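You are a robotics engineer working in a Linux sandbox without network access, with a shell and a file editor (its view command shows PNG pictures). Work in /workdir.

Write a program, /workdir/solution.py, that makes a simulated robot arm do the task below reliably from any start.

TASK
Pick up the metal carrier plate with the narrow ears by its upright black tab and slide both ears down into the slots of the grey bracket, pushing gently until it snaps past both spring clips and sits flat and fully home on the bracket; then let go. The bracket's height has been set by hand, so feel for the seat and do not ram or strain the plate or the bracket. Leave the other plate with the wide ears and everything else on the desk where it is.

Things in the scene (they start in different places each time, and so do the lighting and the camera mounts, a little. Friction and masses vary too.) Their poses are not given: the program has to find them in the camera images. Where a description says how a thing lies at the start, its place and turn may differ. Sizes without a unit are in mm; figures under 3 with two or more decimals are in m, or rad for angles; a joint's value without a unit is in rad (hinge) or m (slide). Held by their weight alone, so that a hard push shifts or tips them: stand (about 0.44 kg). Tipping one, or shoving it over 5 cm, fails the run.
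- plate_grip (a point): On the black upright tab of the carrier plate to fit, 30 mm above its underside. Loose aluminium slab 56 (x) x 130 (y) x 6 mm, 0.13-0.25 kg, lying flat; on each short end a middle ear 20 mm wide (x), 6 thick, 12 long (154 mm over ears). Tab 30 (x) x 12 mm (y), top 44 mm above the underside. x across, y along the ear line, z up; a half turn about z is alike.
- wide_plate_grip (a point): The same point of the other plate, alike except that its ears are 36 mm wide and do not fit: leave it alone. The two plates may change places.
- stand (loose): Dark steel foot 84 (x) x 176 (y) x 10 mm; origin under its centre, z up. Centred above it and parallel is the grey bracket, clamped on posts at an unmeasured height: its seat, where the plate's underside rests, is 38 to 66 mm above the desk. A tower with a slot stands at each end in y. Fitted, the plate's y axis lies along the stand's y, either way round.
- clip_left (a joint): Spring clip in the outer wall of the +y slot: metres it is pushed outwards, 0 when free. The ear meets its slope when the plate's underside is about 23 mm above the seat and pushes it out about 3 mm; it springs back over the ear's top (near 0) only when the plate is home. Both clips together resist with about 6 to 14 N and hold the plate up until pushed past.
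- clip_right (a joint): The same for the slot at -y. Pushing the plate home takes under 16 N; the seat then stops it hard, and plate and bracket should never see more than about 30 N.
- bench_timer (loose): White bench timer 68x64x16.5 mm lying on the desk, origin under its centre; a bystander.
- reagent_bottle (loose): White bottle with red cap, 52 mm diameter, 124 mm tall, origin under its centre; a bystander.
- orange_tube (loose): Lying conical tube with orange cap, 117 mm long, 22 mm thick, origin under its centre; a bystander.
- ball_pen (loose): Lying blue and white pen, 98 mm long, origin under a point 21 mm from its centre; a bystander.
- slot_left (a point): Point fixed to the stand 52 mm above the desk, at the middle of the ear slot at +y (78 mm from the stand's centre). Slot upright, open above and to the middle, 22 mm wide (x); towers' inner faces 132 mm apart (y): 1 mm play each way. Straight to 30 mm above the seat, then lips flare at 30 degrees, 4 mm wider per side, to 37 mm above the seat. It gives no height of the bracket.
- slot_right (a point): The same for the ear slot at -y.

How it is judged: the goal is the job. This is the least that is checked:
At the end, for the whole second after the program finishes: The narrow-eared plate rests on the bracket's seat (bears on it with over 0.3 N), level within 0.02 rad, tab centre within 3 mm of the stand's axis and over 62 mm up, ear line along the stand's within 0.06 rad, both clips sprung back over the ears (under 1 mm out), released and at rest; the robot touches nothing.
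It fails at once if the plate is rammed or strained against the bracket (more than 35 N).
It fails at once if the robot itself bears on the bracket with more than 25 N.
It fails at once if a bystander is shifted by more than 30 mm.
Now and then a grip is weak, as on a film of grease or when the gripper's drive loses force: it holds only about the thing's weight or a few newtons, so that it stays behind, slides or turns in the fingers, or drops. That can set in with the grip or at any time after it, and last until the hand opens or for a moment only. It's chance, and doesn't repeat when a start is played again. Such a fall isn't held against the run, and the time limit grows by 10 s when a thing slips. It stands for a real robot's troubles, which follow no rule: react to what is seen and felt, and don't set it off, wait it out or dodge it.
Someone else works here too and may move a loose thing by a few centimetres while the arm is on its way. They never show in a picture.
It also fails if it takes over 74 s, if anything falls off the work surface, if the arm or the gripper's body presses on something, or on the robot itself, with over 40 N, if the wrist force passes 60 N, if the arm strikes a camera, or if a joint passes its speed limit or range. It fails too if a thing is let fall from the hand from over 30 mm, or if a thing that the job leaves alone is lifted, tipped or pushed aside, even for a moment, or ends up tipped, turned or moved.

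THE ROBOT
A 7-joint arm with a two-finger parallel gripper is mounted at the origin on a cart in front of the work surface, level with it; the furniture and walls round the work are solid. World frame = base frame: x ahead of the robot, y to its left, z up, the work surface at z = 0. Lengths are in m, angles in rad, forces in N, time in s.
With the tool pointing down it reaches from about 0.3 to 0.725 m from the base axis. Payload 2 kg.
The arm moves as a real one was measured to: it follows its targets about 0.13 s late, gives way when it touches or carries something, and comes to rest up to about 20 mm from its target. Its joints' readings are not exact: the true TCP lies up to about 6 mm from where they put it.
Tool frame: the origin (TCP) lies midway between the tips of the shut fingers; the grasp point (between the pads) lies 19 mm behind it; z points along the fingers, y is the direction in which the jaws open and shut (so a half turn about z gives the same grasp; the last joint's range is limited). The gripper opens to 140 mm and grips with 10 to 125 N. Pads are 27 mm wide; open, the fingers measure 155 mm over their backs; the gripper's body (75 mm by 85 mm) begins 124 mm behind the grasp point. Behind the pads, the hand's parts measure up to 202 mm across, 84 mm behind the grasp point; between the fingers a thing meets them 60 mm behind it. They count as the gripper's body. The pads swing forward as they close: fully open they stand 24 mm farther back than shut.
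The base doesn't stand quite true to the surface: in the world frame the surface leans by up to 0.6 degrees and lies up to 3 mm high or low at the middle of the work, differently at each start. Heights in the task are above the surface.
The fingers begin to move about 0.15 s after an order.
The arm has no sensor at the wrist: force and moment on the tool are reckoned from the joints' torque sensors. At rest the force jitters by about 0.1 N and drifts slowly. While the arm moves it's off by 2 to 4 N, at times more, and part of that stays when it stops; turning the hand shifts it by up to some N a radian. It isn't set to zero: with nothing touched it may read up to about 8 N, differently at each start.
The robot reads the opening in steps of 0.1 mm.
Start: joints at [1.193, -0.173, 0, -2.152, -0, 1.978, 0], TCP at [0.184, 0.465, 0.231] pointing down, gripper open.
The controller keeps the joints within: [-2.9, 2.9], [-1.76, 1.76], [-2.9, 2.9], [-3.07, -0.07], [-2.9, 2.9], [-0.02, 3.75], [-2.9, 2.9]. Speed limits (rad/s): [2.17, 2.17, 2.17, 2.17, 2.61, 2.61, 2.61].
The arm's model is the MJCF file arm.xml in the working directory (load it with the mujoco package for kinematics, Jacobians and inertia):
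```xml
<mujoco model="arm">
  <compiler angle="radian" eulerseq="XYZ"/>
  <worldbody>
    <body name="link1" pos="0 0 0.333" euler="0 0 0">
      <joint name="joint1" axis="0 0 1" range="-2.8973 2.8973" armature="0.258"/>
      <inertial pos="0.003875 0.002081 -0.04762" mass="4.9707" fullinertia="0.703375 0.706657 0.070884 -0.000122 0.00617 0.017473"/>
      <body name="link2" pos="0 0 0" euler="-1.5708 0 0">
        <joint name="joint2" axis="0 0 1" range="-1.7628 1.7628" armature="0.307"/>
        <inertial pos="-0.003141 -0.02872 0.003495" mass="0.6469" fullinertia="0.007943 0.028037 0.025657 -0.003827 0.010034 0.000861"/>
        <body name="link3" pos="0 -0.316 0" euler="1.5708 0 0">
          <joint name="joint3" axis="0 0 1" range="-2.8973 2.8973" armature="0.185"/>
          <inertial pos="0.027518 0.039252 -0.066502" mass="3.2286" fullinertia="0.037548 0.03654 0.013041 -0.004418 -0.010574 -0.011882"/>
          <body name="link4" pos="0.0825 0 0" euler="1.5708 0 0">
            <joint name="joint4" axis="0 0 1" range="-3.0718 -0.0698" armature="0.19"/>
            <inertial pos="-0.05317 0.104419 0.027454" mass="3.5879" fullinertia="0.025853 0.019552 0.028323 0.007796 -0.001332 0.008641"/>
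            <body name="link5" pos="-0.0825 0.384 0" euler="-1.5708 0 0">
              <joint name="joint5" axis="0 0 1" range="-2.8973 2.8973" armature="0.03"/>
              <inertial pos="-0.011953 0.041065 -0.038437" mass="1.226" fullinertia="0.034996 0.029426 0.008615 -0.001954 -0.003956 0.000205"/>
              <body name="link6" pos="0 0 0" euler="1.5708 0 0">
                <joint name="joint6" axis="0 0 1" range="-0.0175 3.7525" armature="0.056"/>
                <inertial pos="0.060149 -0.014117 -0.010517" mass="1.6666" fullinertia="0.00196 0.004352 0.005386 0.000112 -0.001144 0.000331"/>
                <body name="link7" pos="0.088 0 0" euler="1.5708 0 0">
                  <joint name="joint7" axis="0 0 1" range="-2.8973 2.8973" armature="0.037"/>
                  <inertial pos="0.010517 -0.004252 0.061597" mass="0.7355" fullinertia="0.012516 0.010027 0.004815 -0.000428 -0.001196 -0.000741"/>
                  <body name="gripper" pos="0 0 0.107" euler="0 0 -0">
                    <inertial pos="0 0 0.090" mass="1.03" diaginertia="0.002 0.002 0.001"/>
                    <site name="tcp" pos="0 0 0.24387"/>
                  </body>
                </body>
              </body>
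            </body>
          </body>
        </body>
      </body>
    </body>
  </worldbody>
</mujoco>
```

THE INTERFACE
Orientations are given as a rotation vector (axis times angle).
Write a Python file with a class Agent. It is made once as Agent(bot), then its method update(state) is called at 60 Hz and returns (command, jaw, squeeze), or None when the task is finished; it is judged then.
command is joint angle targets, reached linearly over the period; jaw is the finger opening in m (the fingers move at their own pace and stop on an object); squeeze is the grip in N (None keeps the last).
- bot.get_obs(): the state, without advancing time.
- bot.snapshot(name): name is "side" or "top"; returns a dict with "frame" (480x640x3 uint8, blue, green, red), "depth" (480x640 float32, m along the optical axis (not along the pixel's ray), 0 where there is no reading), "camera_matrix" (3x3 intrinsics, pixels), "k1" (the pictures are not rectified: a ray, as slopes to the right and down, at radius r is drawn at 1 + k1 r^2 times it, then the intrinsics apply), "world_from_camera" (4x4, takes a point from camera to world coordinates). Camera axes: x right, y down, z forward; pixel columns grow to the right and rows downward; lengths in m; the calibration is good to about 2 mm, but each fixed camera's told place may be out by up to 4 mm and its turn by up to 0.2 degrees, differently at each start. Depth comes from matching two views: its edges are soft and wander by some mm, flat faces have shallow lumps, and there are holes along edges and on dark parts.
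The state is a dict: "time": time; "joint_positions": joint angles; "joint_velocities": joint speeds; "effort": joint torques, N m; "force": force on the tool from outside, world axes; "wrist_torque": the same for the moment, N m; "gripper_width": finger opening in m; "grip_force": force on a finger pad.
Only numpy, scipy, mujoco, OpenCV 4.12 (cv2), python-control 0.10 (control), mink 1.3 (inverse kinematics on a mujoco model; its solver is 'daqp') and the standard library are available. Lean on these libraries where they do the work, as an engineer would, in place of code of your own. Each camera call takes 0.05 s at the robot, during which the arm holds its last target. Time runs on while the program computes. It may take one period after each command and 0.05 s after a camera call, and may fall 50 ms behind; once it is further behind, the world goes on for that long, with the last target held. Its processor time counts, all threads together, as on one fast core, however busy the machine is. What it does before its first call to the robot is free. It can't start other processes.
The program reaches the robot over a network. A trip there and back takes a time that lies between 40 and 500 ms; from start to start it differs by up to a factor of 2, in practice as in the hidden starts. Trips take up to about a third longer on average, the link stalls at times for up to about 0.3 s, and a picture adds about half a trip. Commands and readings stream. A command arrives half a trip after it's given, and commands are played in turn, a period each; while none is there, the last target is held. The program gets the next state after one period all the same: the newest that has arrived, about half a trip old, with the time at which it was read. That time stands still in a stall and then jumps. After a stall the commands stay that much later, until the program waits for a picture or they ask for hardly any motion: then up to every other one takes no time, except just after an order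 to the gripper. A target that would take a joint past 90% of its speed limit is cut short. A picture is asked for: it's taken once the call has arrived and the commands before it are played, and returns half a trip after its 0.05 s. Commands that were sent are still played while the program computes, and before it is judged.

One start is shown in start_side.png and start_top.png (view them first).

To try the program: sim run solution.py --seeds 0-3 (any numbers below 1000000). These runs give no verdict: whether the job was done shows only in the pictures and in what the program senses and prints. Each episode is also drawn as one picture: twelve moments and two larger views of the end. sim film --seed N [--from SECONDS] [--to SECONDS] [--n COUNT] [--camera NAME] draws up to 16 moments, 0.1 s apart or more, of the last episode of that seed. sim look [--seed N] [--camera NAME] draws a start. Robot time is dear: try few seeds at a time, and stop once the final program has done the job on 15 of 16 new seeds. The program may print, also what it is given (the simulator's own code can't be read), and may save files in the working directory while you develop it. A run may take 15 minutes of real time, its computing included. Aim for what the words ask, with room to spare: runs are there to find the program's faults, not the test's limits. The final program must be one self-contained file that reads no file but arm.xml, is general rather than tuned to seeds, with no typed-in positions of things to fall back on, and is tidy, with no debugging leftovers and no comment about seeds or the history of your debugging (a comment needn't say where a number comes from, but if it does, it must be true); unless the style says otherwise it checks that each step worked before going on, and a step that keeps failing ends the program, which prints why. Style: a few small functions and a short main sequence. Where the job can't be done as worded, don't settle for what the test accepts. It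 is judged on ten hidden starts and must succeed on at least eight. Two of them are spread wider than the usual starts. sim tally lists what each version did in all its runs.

View /workdir/start_side.png

View /workdir/start_top.png

```bash
cd /workdir; ls -la; sim --help; sim run --help; nproc
```

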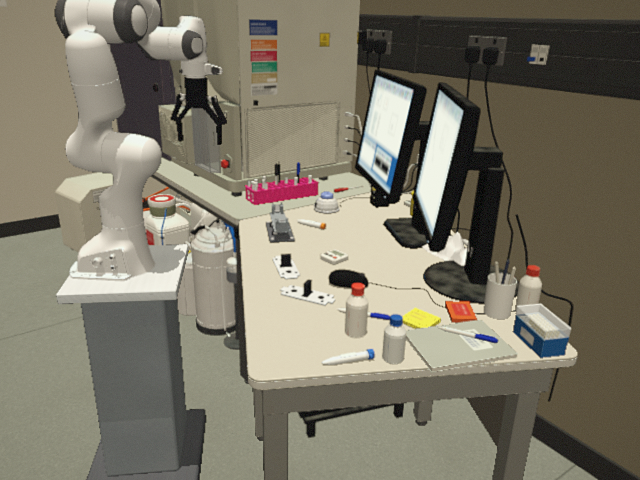

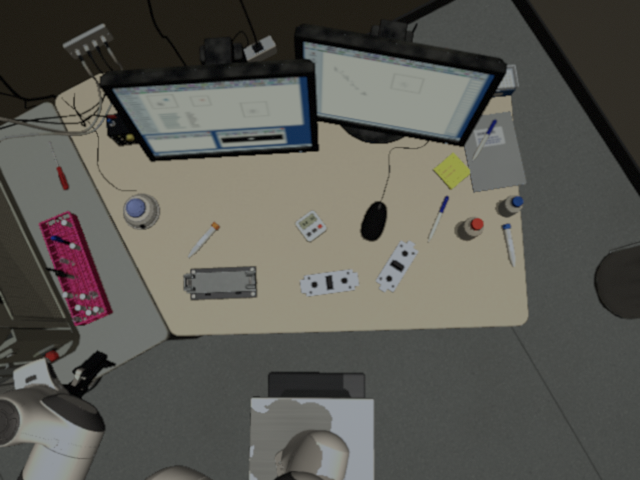

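```text
total 840
drwxr-xr-x  3 agent agent   4096 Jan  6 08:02 .
drwxr-xr-x 23 root  root    4096 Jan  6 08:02 ..
-rw-r--r--  1 agent agent   2530 Jan  1  1970 arm.xml
drwxr-xr-x  2 agent agent   4096 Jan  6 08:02 pics
-rw-r--r--  1 agent agent 494605 Jan  1  1970 start_side.png
-rw-r--r--  1 agent agent 344570 Jan  1  1970 start_top.png
usage: sim [-h] {run,look,film,tally} ...

positional arguments:
  {run,look,film,tally}

options:
  -h, --help            show this help message and exit
usage: sim run [-h] [--seeds SEEDS] [--film] program

positional arguments:
  program

options:
  -h, --help     show this help message and exit
  --seeds SEEDS
  --film
4
```

```bash
cd /workdir; sim look --help; sim film --help; mkdir -p data; cat > cap.py <<'E'
import numpy as np, pickle, time, os
class Agent:
    def __init__(s,bot):
        s.bot=bot
        o=bot.get_obs(); print(o)
        d={}
        for k in range(3):
            for n in ('top','side'):
                d[n,k]=bot.snapshot(n); print(n,bot.get_obs()['time'])
        i=len(os.listdir('/workdir/data'))
        pickle.dump(d,open(f'/workdir/data/c{i}_{int(time.time()*1000)%100000}.pkl','wb'))
        for n in ('top','side'): print({k:v for k,v in d[n,0].items() if k not in('frame','depth')})
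    def update(s,st): return None
E
sim run cap.py --seeds 0-5; ls data pics
```

```text
usage: sim look [-h] [--seed SEED] [--camera CAMERA]

options:
  -h, --help       show this help message and exit
  --seed SEED
  --camera CAMERA
usage: sim film [-h] [--seed SEED] [--from START] [--to STOP] [--n N]
                [--camera CAMERA]

options:
  -h, --help       show this help message and exit
  --seed SEED
  --from START
  --to STOP
  --n N
  --camera CAMERA
seed 0: ran (2.19 s)
  peaks (forces smoothed over 0.04 s; joint_speed as a share of its limit): {'wrist_N': 0.05, 'joint_speed': 0.0}
  printed:
    {'time': 0.0, 'joint_positions': array([ 1.19299892e+00, -1.73625120e-01, -3.69053808e-06, -2.15276750e+00,
           -2.09812504e-07,  1.97827158e+00,  2.10524634e-06]), 'joint_velocities': array([-0.00107369, -0.00017167, -0.00070192,  0.00025094,  0.00062166,
            0.00180378,  0.00020355]), 'effort': array([  0.58733389, -27.25466321,   0.37165238,  24.66434773,
             0.9501157 ,   2.23636424,  -0.19419647]), 'force': array([ 1.88603098,  1.93003266, -3.12468442]), 'wrist_torque': array([ 0.232153  , -0.44487701, -0.13641241]), 'grip_force': 0.0, 'gripper_width': 0.139977}
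    top 0.1167
    side 0.2667
    top 0.4167
    side 0.5583
    top 0.7083
    side 0.8583
    {'camera_matrix': array([[596.11915359,   0.        , 330.04613285],
           [  0.        , 596.11915359, 241.37877664],
           [  0.        ,   0.        ,   1.        ]]), 'k1': -0.05498081918495163, 'world_from_camera': array([[ 0.00403537, -0.98706231,  0.16028634,  0.33209287],
           [-0.99998614, -0.00344115,  0.00398468, -0.01626407],
           [-0.00338156, -0.1603002 , -0.98706252,  1.56040926],
           [ 0.        ,  0.        ,  0.        ,  1.        ]])}
    {'camera_matrix': array([[552.4889364 ,   0.        , 323.0417661 ],
           [  0.        , 552.4889364 , 243.88706185],
           [  0.        ,   0.        ,   1.        ]]), 'k1': 0.05991148543892804, 'world_from_camera': array([[ 0.98652547, -0.08116929,  0.14205297,  0.32969293],
           [-0.16222661, -0.37272412,  0.91365161, -1.49795943],
           [-0.02121389, -0.92438535, -0.38086966,  0.68479494],
           [ 0.        ,  0.        ,  0.        ,  1.        ]])}
seed 1: ran (2.4 s)
  peaks (forces smoothed over 0.04 s; joint_speed as a share of its limit): {'wrist_N': 0.03, 'joint_speed': 0.0}
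  printed:
    {'time': 0.0, 'joint_positions': array([ 1.19299998e+00, -1.73626107e-01,  2.52308688e-07, -2.15276990e+00,
            1.72264985e-07,  1.97826971e+00, -4.95240207e-07]), 'joint_velocities': array([-0.00092861,  0.00019099,  0.00113167,  0.00080603,  0.00042502,
            0.0009317 ,  0.00047764]), 'effort': array([  0.41233468, -25.60866334,   0.23064059,  25.15422809,
             0.65201106,   3.16055014,  -0.20667599]), 'force': array([-0.18084985, -3.04841044, -0.83834743]), 'wrist_torque': array([-0.12770575,  0.03576764, -0.14100025]), 'grip_force': 0.0, 'gripper_width': 0.139977}
    top 0.1417
    side 0.325
    top 0.5083
    side 0.6917
    top 0.875
    side 1.0583
    {'camera_matrix': array([[596.11915359,   0.        , 330.04613285],
           [  0.        , 596.11915359, 241.37877664],
           [  0.        ,   0.        ,   1.        ]]), 'k1': -0.05498081918495163, 'world_from_camera': array([[-0.0191744 , -0.99121553,  0.13085915,  0.3469534 ],
           [-0.999805  ,  0.01839096, -0.00719287, -0.01817278],
           [ 0.00472306, -0.13097155, -0.99137488,  1.55644078],
           [ 0.        ,  0.        ,  0.        ,  1.        ]])}
    {'camera_matrix': array([[552.4889364 ,   0.        , 323.0417661 ],
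           [  0.        , 552.4889364 , 243.88706185],
           [  0.        ,   0.        ,   1.        ]]), 'k1': 0.05991148543892804, 'world_from_camera': array([[ 0.98874349, -0.07739785,  0.12804645,  0.35302124],
           [-0.14855104, -0.40566988,  0.90186725, -1.48853381],
           [-0.017858  , -0.9107368 , -0.41260098,  0.71566735],
           [ 0.        ,  0.        ,  0.        ,  1.        ]])}
seed 2: ran (2.11 s)
  peaks (forces smoothed over 0.04 s; joint_speed as a share of its limit): {'wrist_N': 0.04, 'joint_speed': 0.0}
  printed:
    {'time': 0.0, 'joint_positions': array([ 1.19300178e+00, -1.73623295e-01, -8.52261747e-06, -2.15276732e+00,
           -1.26461009e-06,  1.97827754e+00,  4.11891110e-07]), 'joint_velocities': array([ 0.00071109,  0.00022537,  0.00068716, -0.00098825,  0.0003534 ,
            0.00026501,  0.00021449]), 'effort': array([ -0.052674  , -27.21947367,  -0.19488994,  25.4446597 ,
             0.42252793,   2.8626859 ,  -0.09071068]), 'force': array([-0.15616684, -0.16807011, -3.00312173]), 'wrist_torque': array([ 0.11317885,  0.20562463, -0.02065298]), 'grip_force': 0.0, 'gripper_width': 0.139977}
    top 0.1083
    side 0.2417
    top 0.375
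    side 0.5167
    top 0.65
    side 0.7833
    {'camera_matrix': array([[596.11915359,   0.        , 330.04613285],
           [  0.        , 596.11915359, 241.37877664],
           [  0.        ,   0.        ,   1.        ]]), 'k1': -0.05498081918495163, 'world_from_camera': array([[-0.02879055, -0.98704254,  0.15785475,  0.3158089 ],
           [-0.99949127,  0.03059455,  0.00900969, -0.03656132],
           [-0.01372244, -0.15751505, -0.98742124,  1.58028799],
           [ 0.        ,  0.        ,  0.        ,  1.        ]])}
    {'camera_matrix': array([[552.4889364 ,   0.        , 323.0417661 ],
           [  0.        , 552.4889364 , 243.88706185],
           [  0.        ,   0.        ,   1.        ]]), 'k1': 0.05991148543892804, 'world_from_camera': array([[ 0.98797565, -0.07274401,  0.13642737,  0.35039103],
           [-0.15376496, -0.37019729,  0.9161388 , -1.50008242],
           [-0.01613857, -0.92610058, -0.37693138,  0.69676422],
           [ 0.        ,  0.        ,  0.        ,  1.        ]])}
seed 3: ran (2.38 s)
  peaks (forces smoothed over 0.04 s; joint_speed as a share of its limit): {'wrist_N': 0.03, 'joint_speed': 0.0}
  printed:
    {'time': 0.0, 'joint_positions': array([ 1.19300100e+00, -1.73623543e-01, -3.88287657e-05, -2.15276690e+00,
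            1.99460868e-06,  1.97827547e+00,  7.82855260e-07]), 'joint_velocities': array([ 0.00016701,  0.00072996, -0.00017288, -0.00067815, -0.00011097,
           -0.00071299, -0.00011904]), 'effort': array([  0.691575  , -24.93521826,   0.55222885,  22.8442811 ,
             0.76271294,   2.1905855 ,  -0.08843957]), 'force': array([1.27839145, 0.7961584 , 1.68449954]), 'wrist_torque': array([ 0.10576091, -0.12455725, -0.03360954]), 'grip_force': 0.0, 'gripper_width': 0.139977}
    top 0.1333
    side 0.3167
    top 0.5
    side 0.675
    top 0.85
    side 1.0333
    {'camera_matrix': array([[596.11915359,   0.        , 330.04613285],
           [  0.        , 596.11915359, 241.37877664],
           [  0.        ,   0.        ,   1.        ]]), 'k1': -0.05498081918495163, 'world_from_camera': array([[-0.01239905, -0.98781196,  0.15515733,  0.31844367],
           [-0.99989253,  0.0134625 ,  0.00580505, -0.03067654],
           [-0.0078231 , -0.15506868, -0.98787272,  1.57196302],
           [ 0.        ,  0.        ,  0.        ,  1.        ]])}
    {'camera_matrix': array([[552.4889364 ,   0.        , 323.0417661 ],
           [  0.        , 552.4889364 , 243.88706185],
           [  0.        ,   0.        ,   1.        ]]), 'k1': 0.05991148543892804, 'world_from_camera': array([[ 0.98812053, -0.02665902,  0.15135095,  0.32229198],
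           [-0.14953044, -0.39411452,  0.90681552, -1.50057334],
           [ 0.0354748 , -0.91867461, -0.39341899,  0.69532983],
           [ 0.        ,  0.        ,  0.        ,  1.        ]])}
seed 4: ran (2.42 s)
  peaks (forces smoothed over 0.04 s; joint_speed as a share of its limit): {'wrist_N': 0.04, 'joint_speed': 0.0}
  printed:
    {'time': 0.0, 'joint_positions': array([ 1.19300052e+00, -1.73626027e-01,  5.36029634e-07, -2.15276799e+00,
            4.20070241e-07,  1.97826894e+00, -1.98308776e-06]), 'joint_velocities': array([-2.97939947e-04, -4.99948739e-04, -4.60285599e-04,  2.06780862e-04,
            5.59234345e-04,  3.83206788e-04, -1.31939321e-05]), 'effort': array([ -1.60024612, -25.86782489,  -1.7657039 ,  25.26590162,
            -0.1772208 ,   3.32971674,  -0.31678765]), 'force': array([-4.0903621 , -1.07103792, -0.81827992]), 'wrist_torque': array([-0.10421763,  0.62484605, -0.22699601]), 'grip_force': 0.0, 'gripper_width': 0.139977}
    top 0.1417
    side 0.3333
    top 0.5167
    side 0.7
    top 0.8833
    side 1.075
    {'camera_matrix': array([[596.11915359,   0.        , 330.04613285],
           [  0.        , 596.11915359, 241.37877664],
           [  0.        ,   0.        ,   1.        ]]), 'k1': -0.05498081918495163, 'world_from_camera': array([[-0.03128747, -0.9872702 ,  0.15594434,  0.34498006],
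           [-0.99949815,  0.0301307 , -0.00977676, -0.01778638],
           [ 0.00495359, -0.15617197, -0.98771746,  1.55648253],
           [ 0.        ,  0.        ,  0.        ,  1.        ]])}
    {'camera_matrix': array([[552.4889364 ,   0.        , 323.0417661 ],
           [  0.        , 552.4889364 , 243.88706185],
           [  0.        ,   0.        ,   1.        ]]), 'k1': 0.05991148543892804, 'world_from_camera': array([[ 0.98834444, -0.04601742,  0.14511262,  0.34043232],
           [-0.15142492, -0.3953309 ,  0.90597129, -1.48569975],
           [ 0.01567704, -0.91738535, -0.39769128,  0.72061726],
           [ 0.        ,  0.        ,  0.        ,  1.        ]])}
seed 5: ran (2.48 s)
  peaks (forces smoothed over 0.04 s; joint_speed as a share of its limit): {'wrist_N': 0.03, 'joint_speed': 0.0}
  printed:
    {'time': 0.0, 'joint_positions': array([ 1.19300097e+00, -1.73624467e-01, -2.79684260e-06, -2.15276933e+00,
            7.93255476e-07,  1.97827426e+00, -2.62974542e-06]), 'joint_velocities': array([-0.00053448, -0.00110068,  0.00037825, -0.00020401,  0.00052144,
           -0.00117777, -0.00047263]), 'effort': array([ -0.22021961, -26.38764943,  -0.43900101,  25.1934594 ,
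             1.05732571,   3.39783787,   0.32811783]), 'force': array([-0.26341519, -2.01356487, -0.6486533 ]), 'wrist_torque': array([-0.58830352, -0.04474952,  0.39185491]), 'grip_force': 0.0, 'gripper_width': 0.139977}
    top 0.15
    side 0.3417
    top 0.5417
    side 0.7333
    top 0.9333
    side 1.125
    {'camera_matrix': array([[596.11915359,   0.        , 330.04613285],
           [  0.        , 596.11915359, 241.37877664],
           [  0.        ,   0.        ,   1.        ]]), 'k1': -0.05498081918495163, 'world_from_camera': array([[-0.01833907, -0.98592607,  0.16617302,  0.30993822],
           [-0.99979893,  0.01943159,  0.00495103, -0.03356823],
           [-0.00811035, -0.16604881, -0.98608418,  1.58078491],
           [ 0.        ,  0.        ,  0.        ,  1.        ]])}
    {'camera_matrix': array([[552.4889364 ,   0.        , 323.0417661 ],
           [  0.        , 552.4889364 , 243.88706185],
           [  0.        ,   0.        ,   1.        ]]), 'k1': 0.05991148543892804, 'world_from_camera': array([[ 0.9902151 , -0.07107704,  0.12009205,  0.35928379],
           [-0.1380412 , -0.37271602,  0.91762051, -1.50486149],
           [-0.02046152, -0.92521934, -0.3788806 ,  0.68446668],
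           [ 0.        ,  0.        ,  0.        ,  1.        ]])}
6 run
data:
c0_81846.pkl
c1_82414.pkl
c2_82621.pkl
c3_82777.pkl
c4_95199.pkl
c5_95254.pkl

pics:
```

```bash
cd /workdir; cat > v.py <<'E'
import pickle,glob,cv2,numpy as np
fs=sorted(glob.glob('data/c*.pkl'))
D=[pickle.load(open(f,'rb')) for f in fs]
cv2.imwrite('pics/a.png',np.vstack([np.hstack([cv2.resize(d['top',0]['frame'][150:380,130:530],None,fx=2,fy=2,interpolation=cv2.INTER_CUBIC) for d in D[i:i+2]]) for i in (0,2,4)]))
d=D[0]['top',0]
a=cv2.resize(d['frame'][220:320,170:430],None,fx=6,fy=6,interpolation=cv2.INTER_NEAREST)
def xyz(s):
    v,u=np.mgrid[:480,:640];K=s['camera_matrix'];x=(u-K[0,2])/K[0,0];y=(v-K[1,2])/K[1,1]
    a,b=x,y
    for _ in range(6): f=1+s['k1']*(a*a+b*b);a,b=x/f,y/f
    P=np.stack([a,b,np.ones_like(a)],-1)*s['depth'][...,None]
    T=s['world_from_camera'];return P@T[:3,:3].T+T[:3,3]
z=xyz(d)[220:320,170:430,2]
b=cv2.applyColorMap(np.clip((z+.01)/.11*255,0,255).astype('u1'),cv2.COLORMAP_TURBO);b[d['depth'][220:320,170:430]==0]=0
cv2.imwrite('pics/b.png',np.vstack([a,cv2.resize(b,None,fx=6,fy=6,interpolation=cv2.INTER_NEAREST)]))
cv2.imwrite('pics/c.png',np.vstack([np.hstack([cv2.resize(d['side',0]['frame'][185:325,230:370],None,fx=4,fy=4,interpolation=cv2.INTER_CUBIC) for d in D[i:i+3]]) for i in (0,3)]))
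print(np.std(D[0]['top',0]['frame'].astype(float)-D[0]['top',1]['frame']), np.median(abs(D[0]['top',0]['depth']-D[0]['top',1]['depth'])))
E
python v.py
```

View /workdir/pics/a.png

View /workdir/pics/b.png

View /workdir/pics/c.png

```text
0.9204558989413922 0.0045066476
```

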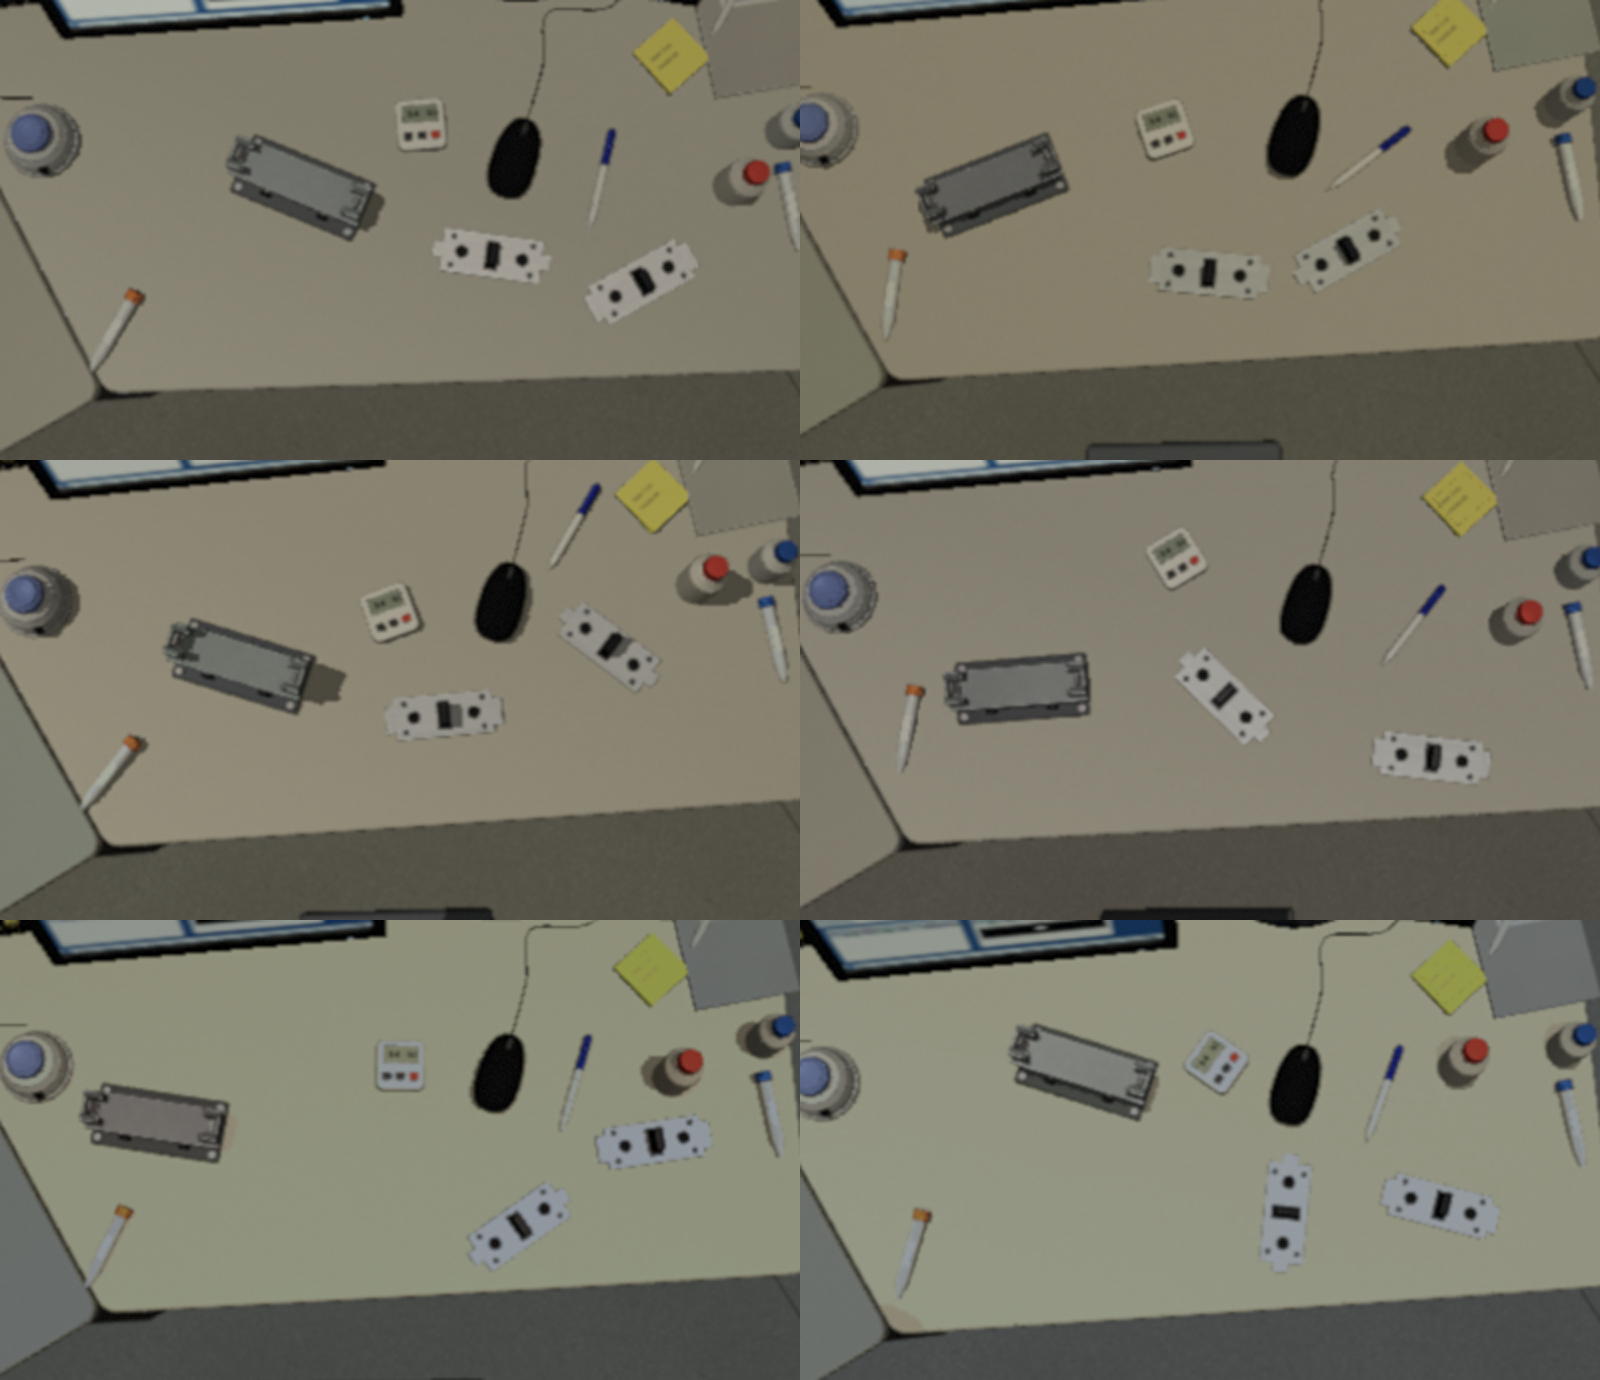

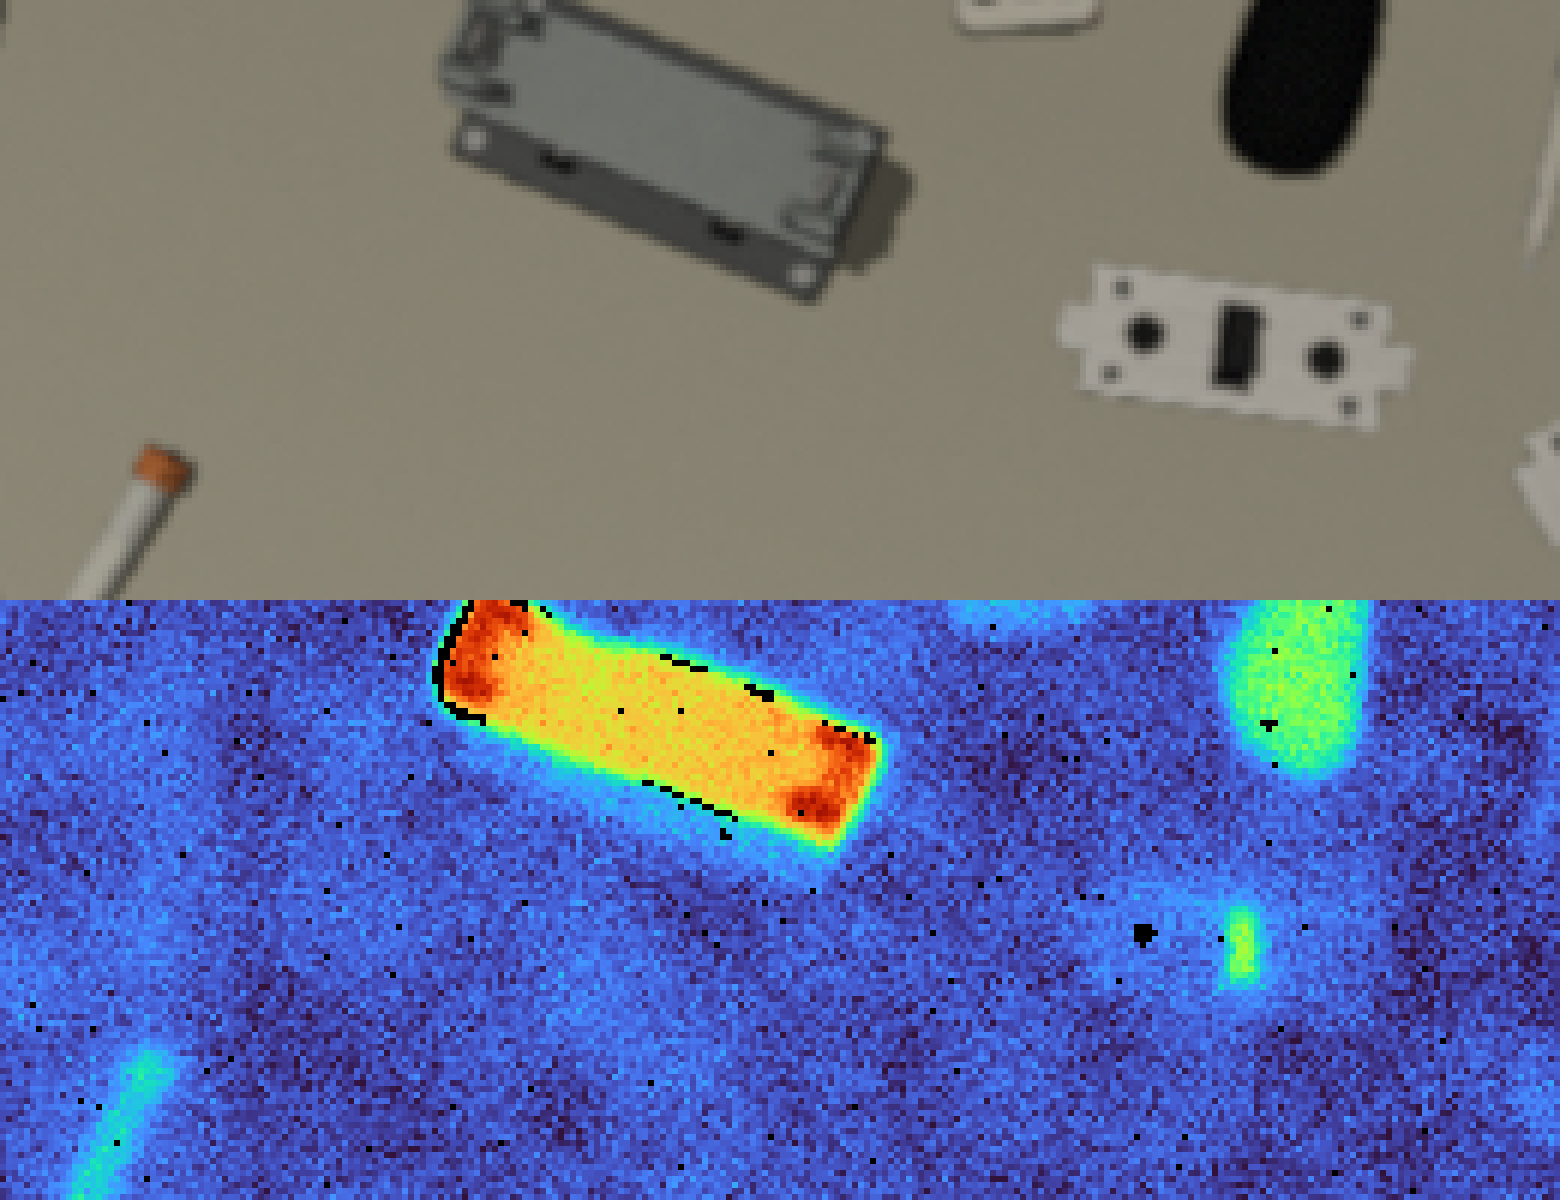

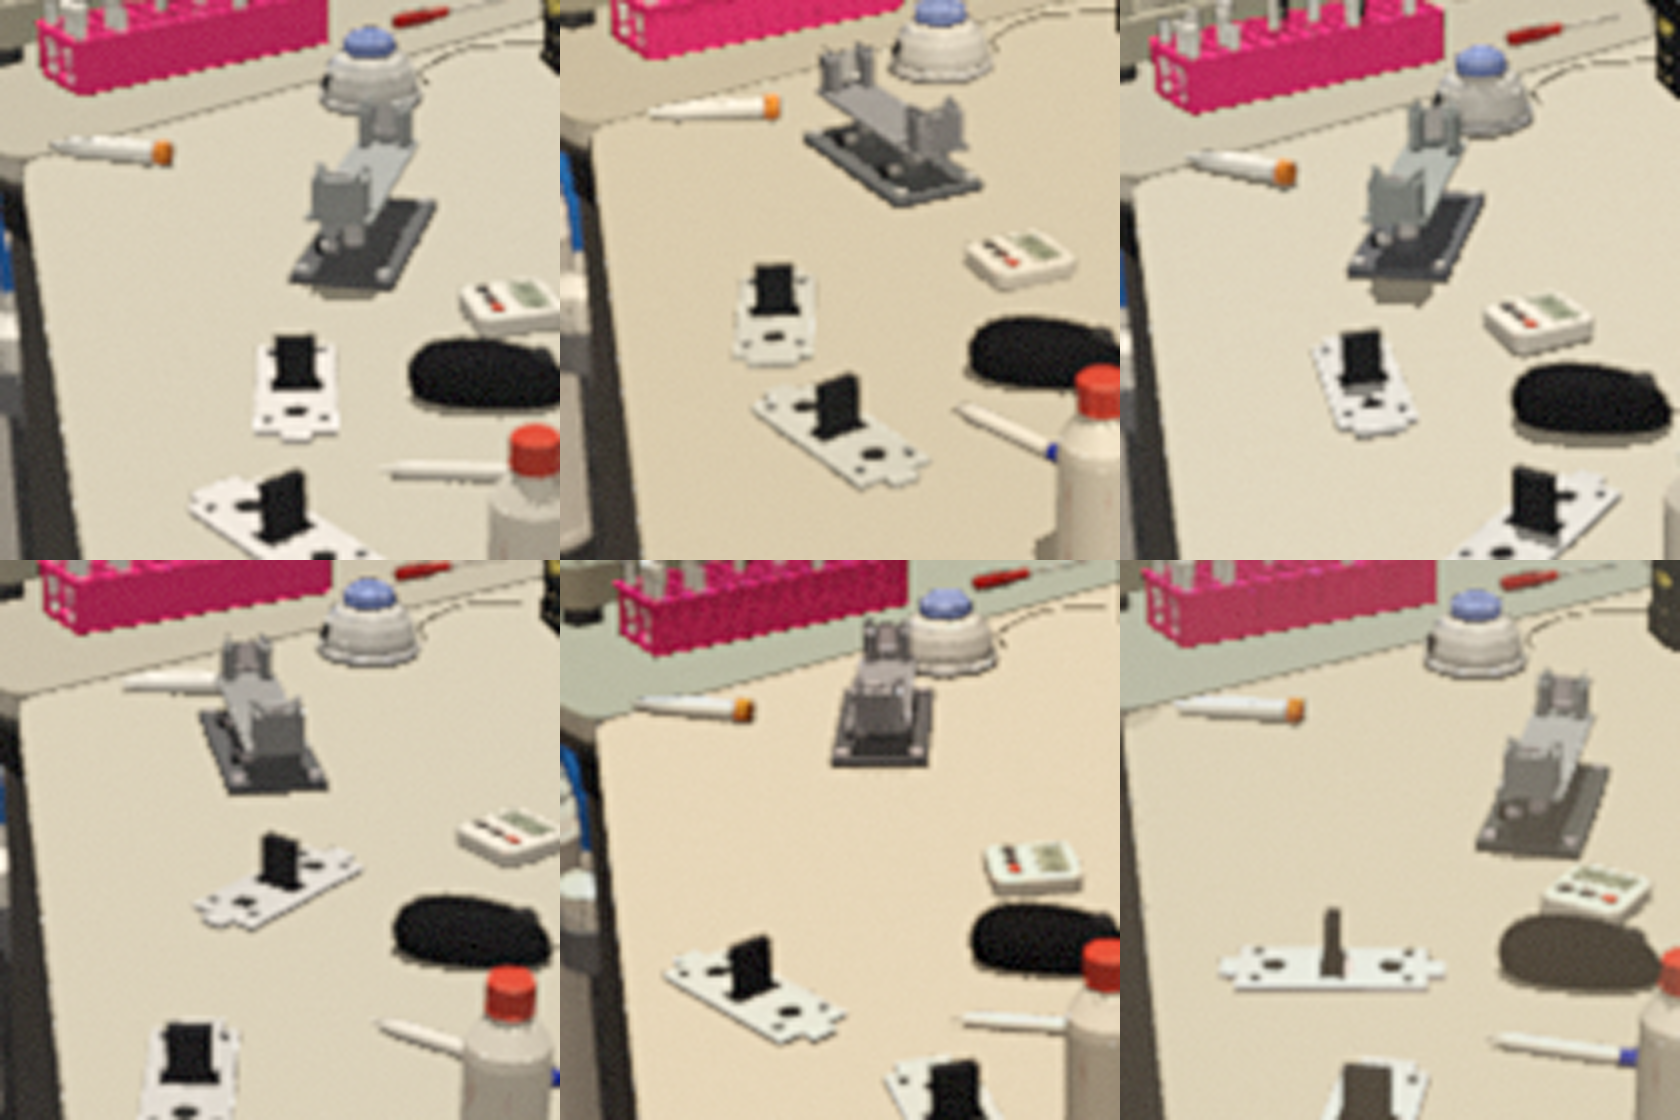

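```bash
cd /workdir; cat > p0.py <<'E'
import pickle,glob,cv2,numpy as np,time
from scipy import ndimage as ni, optimize as so
def project(s,P):
    T=s['world_from_camera'];c=(P-T[:3,3])@T[:3,:3];r=c[...,:2]/c[...,2:]
    r=r*(1+s['k1']*(r*r).sum(-1,keepdims=True));K=s['camera_matrix']
    return r*K[[0,1],[0,1]]+K[:2,2]
def xyz(s):
    v,u=np.mgrid[:480,:640];K=s['camera_matrix'];x=(u-K[0,2])/K[0,0];y=(v-K[1,2])/K[1,1]
    a,b=x,y
    for _ in range(4): f=1+s['k1']*(a*a+b*b);a,b=x/f,y/f
    P=np.stack([a,b,np.ones_like(a)],-1)*s['depth'][...,None]
    T=s['world_from_camera'];return P@T[:3,:3].T+T[:3,3]
def samp(s,img,P,i=cv2.INTER_LINEAR):
    uv=project(s,P).astype('f4');return cv2.remap(img,uv[...,0],uv[...,1],i)
X,Y=np.meshgrid(np.arange(.2,.8,.002),np.arange(-.55,.55,.002),indexing='ij')
def best(img,tf,n):
    u,v=np.mgrid[-50:51,-50:51]*.002
    A=np.radians(np.arange(-90,90,5));S=[]
    for a in A:
        t=tf(abs(u*np.cos(a)+v*np.sin(a)),abs(-u*np.sin(a)+v*np.cos(a))).astype('f4')
        S.append(cv2.filter2D(img,-1,t))
    S=np.array(S);o=[]
    for _ in range(n):
        k,i,j=np.unravel_index(S.argmax(),S.shape);o.append((X[i,j],Y[i,j],A[k],S[k,i,j]));S[:,np.hypot(X-X[i,j],Y-Y[i,j])<.05]=-9
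    return o
def tp(x,y):
    d=(np.hypot(x,y-.04)<.007)|((x<.014)&(y<.005));w=(x<.026)&(y<.063)&(np.hypot(x,y-.04)>.011)&~((x<.02)&(y<.014))
    return w/w.sum()-d/d.sum()
def ts(x,y):
    d=(x<.025)&(y<.08);w=((x>.035)|(y>.09))&(x<.05)&(y<.1)
    return d/d.sum()-w/w.sum()
def coarse(s):
    g=cv2.cvtColor(s['frame'],cv2.COLOR_BGR2GRAY).astype('f4')
    o=samp(s,g,np.dstack([X,Y,0*X+.006]))
    z=xyz(s)[...,2].astype('f4');z[s['depth']==0]=0
    h=samp(s,np.clip(z,0,.035),np.dstack([X,Y,0*X+.055]))
    return best(o,tp,3),best(h,ts,2)
def patch(s,p,z,k=.0004):
    u,v=np.mgrid[-.06:.06:k,-.11:.11:k];a=p[2]
    return samp(s,s['frame'],np.dstack([p[0]+u*np.cos(a)-v*np.sin(a),p[1]+u*np.sin(a)+v*np.cos(a),0*u+z]),cv2.INTER_CUBIC)
if __name__=='__main__':
  R=[]
  for f in sorted(glob.glob('data/c*.pkl')):
    s=pickle.load(open(f,'rb'))['top',0];t=time.time();p,st=coarse(s);print(np.round(p,3).tolist(),np.round(st,3).tolist(),time.time()-t)
    R.append(np.hstack([patch(s,p[0],.006),patch(s,p[1],.006),patch(s,st[0],.055)]))
  cv2.imwrite('pics/a.png',cv2.convertScaleAbs(np.vstack(R),alpha=1.5))
E
python p0.py
```

View /workdir/pics/a.png

```text
[[0.49, -0.13, -0.175, 116.685], [0.456, -0.326, 0.524, 115.248], [0.8, 0.316, 0.0, 70.006]] [[0.798, 0.36, 0.0, 0.028], [0.574, 0.108, -0.349, 0.027]] 1.1745688915252686
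[[0.46, -0.22, 0.524, 103.922], [0.434, -0.038, -0.087, 103.458], [0.8, 0.18, 0.0, 67.466]] [[0.554, 0.236, 0.349, 0.029], [0.8, 0.232, 0.0, 0.026]] 0.8294186592102051
[[0.554, -0.3, -0.698, 103.298], [0.47, -0.076, 0.087, 101.577], [0.8, 0.414, 0.0, 74.491]] [[0.542, 0.184, -0.349, 0.026], [0.8, 0.388, 0.0, 0.023]] 0.7486426830291748
[[0.408, -0.322, -0.175, 111.41], [0.494, -0.052, -0.785, 110.414], [0.794, 0.45, 0.611, 66.13]] [[0.504, 0.214, 0.087, 0.028], [0.8, 0.368, 0.0, 0.024]] 0.7349014282226562
[[0.518, -0.362, 0.175, 112.42], [0.408, -0.178, 0.611, 105.668], [0.8, 0.248, 0.0, 78.565]] [[0.552, 0.294, -0.175, 0.029], [0.8, 0.26, 0.0, 0.028]] 0.8168020248413086
[[0.446, -0.342, -0.262, 114.195], [0.444, -0.138, 1.396, 109.234], [0.8, 0.174, 0.0, 79.138]] [[0.636, 0.116, -0.349, 0.027], [0.796, 0.188, 0.0, 0.024]] 0.7843804359436035
```

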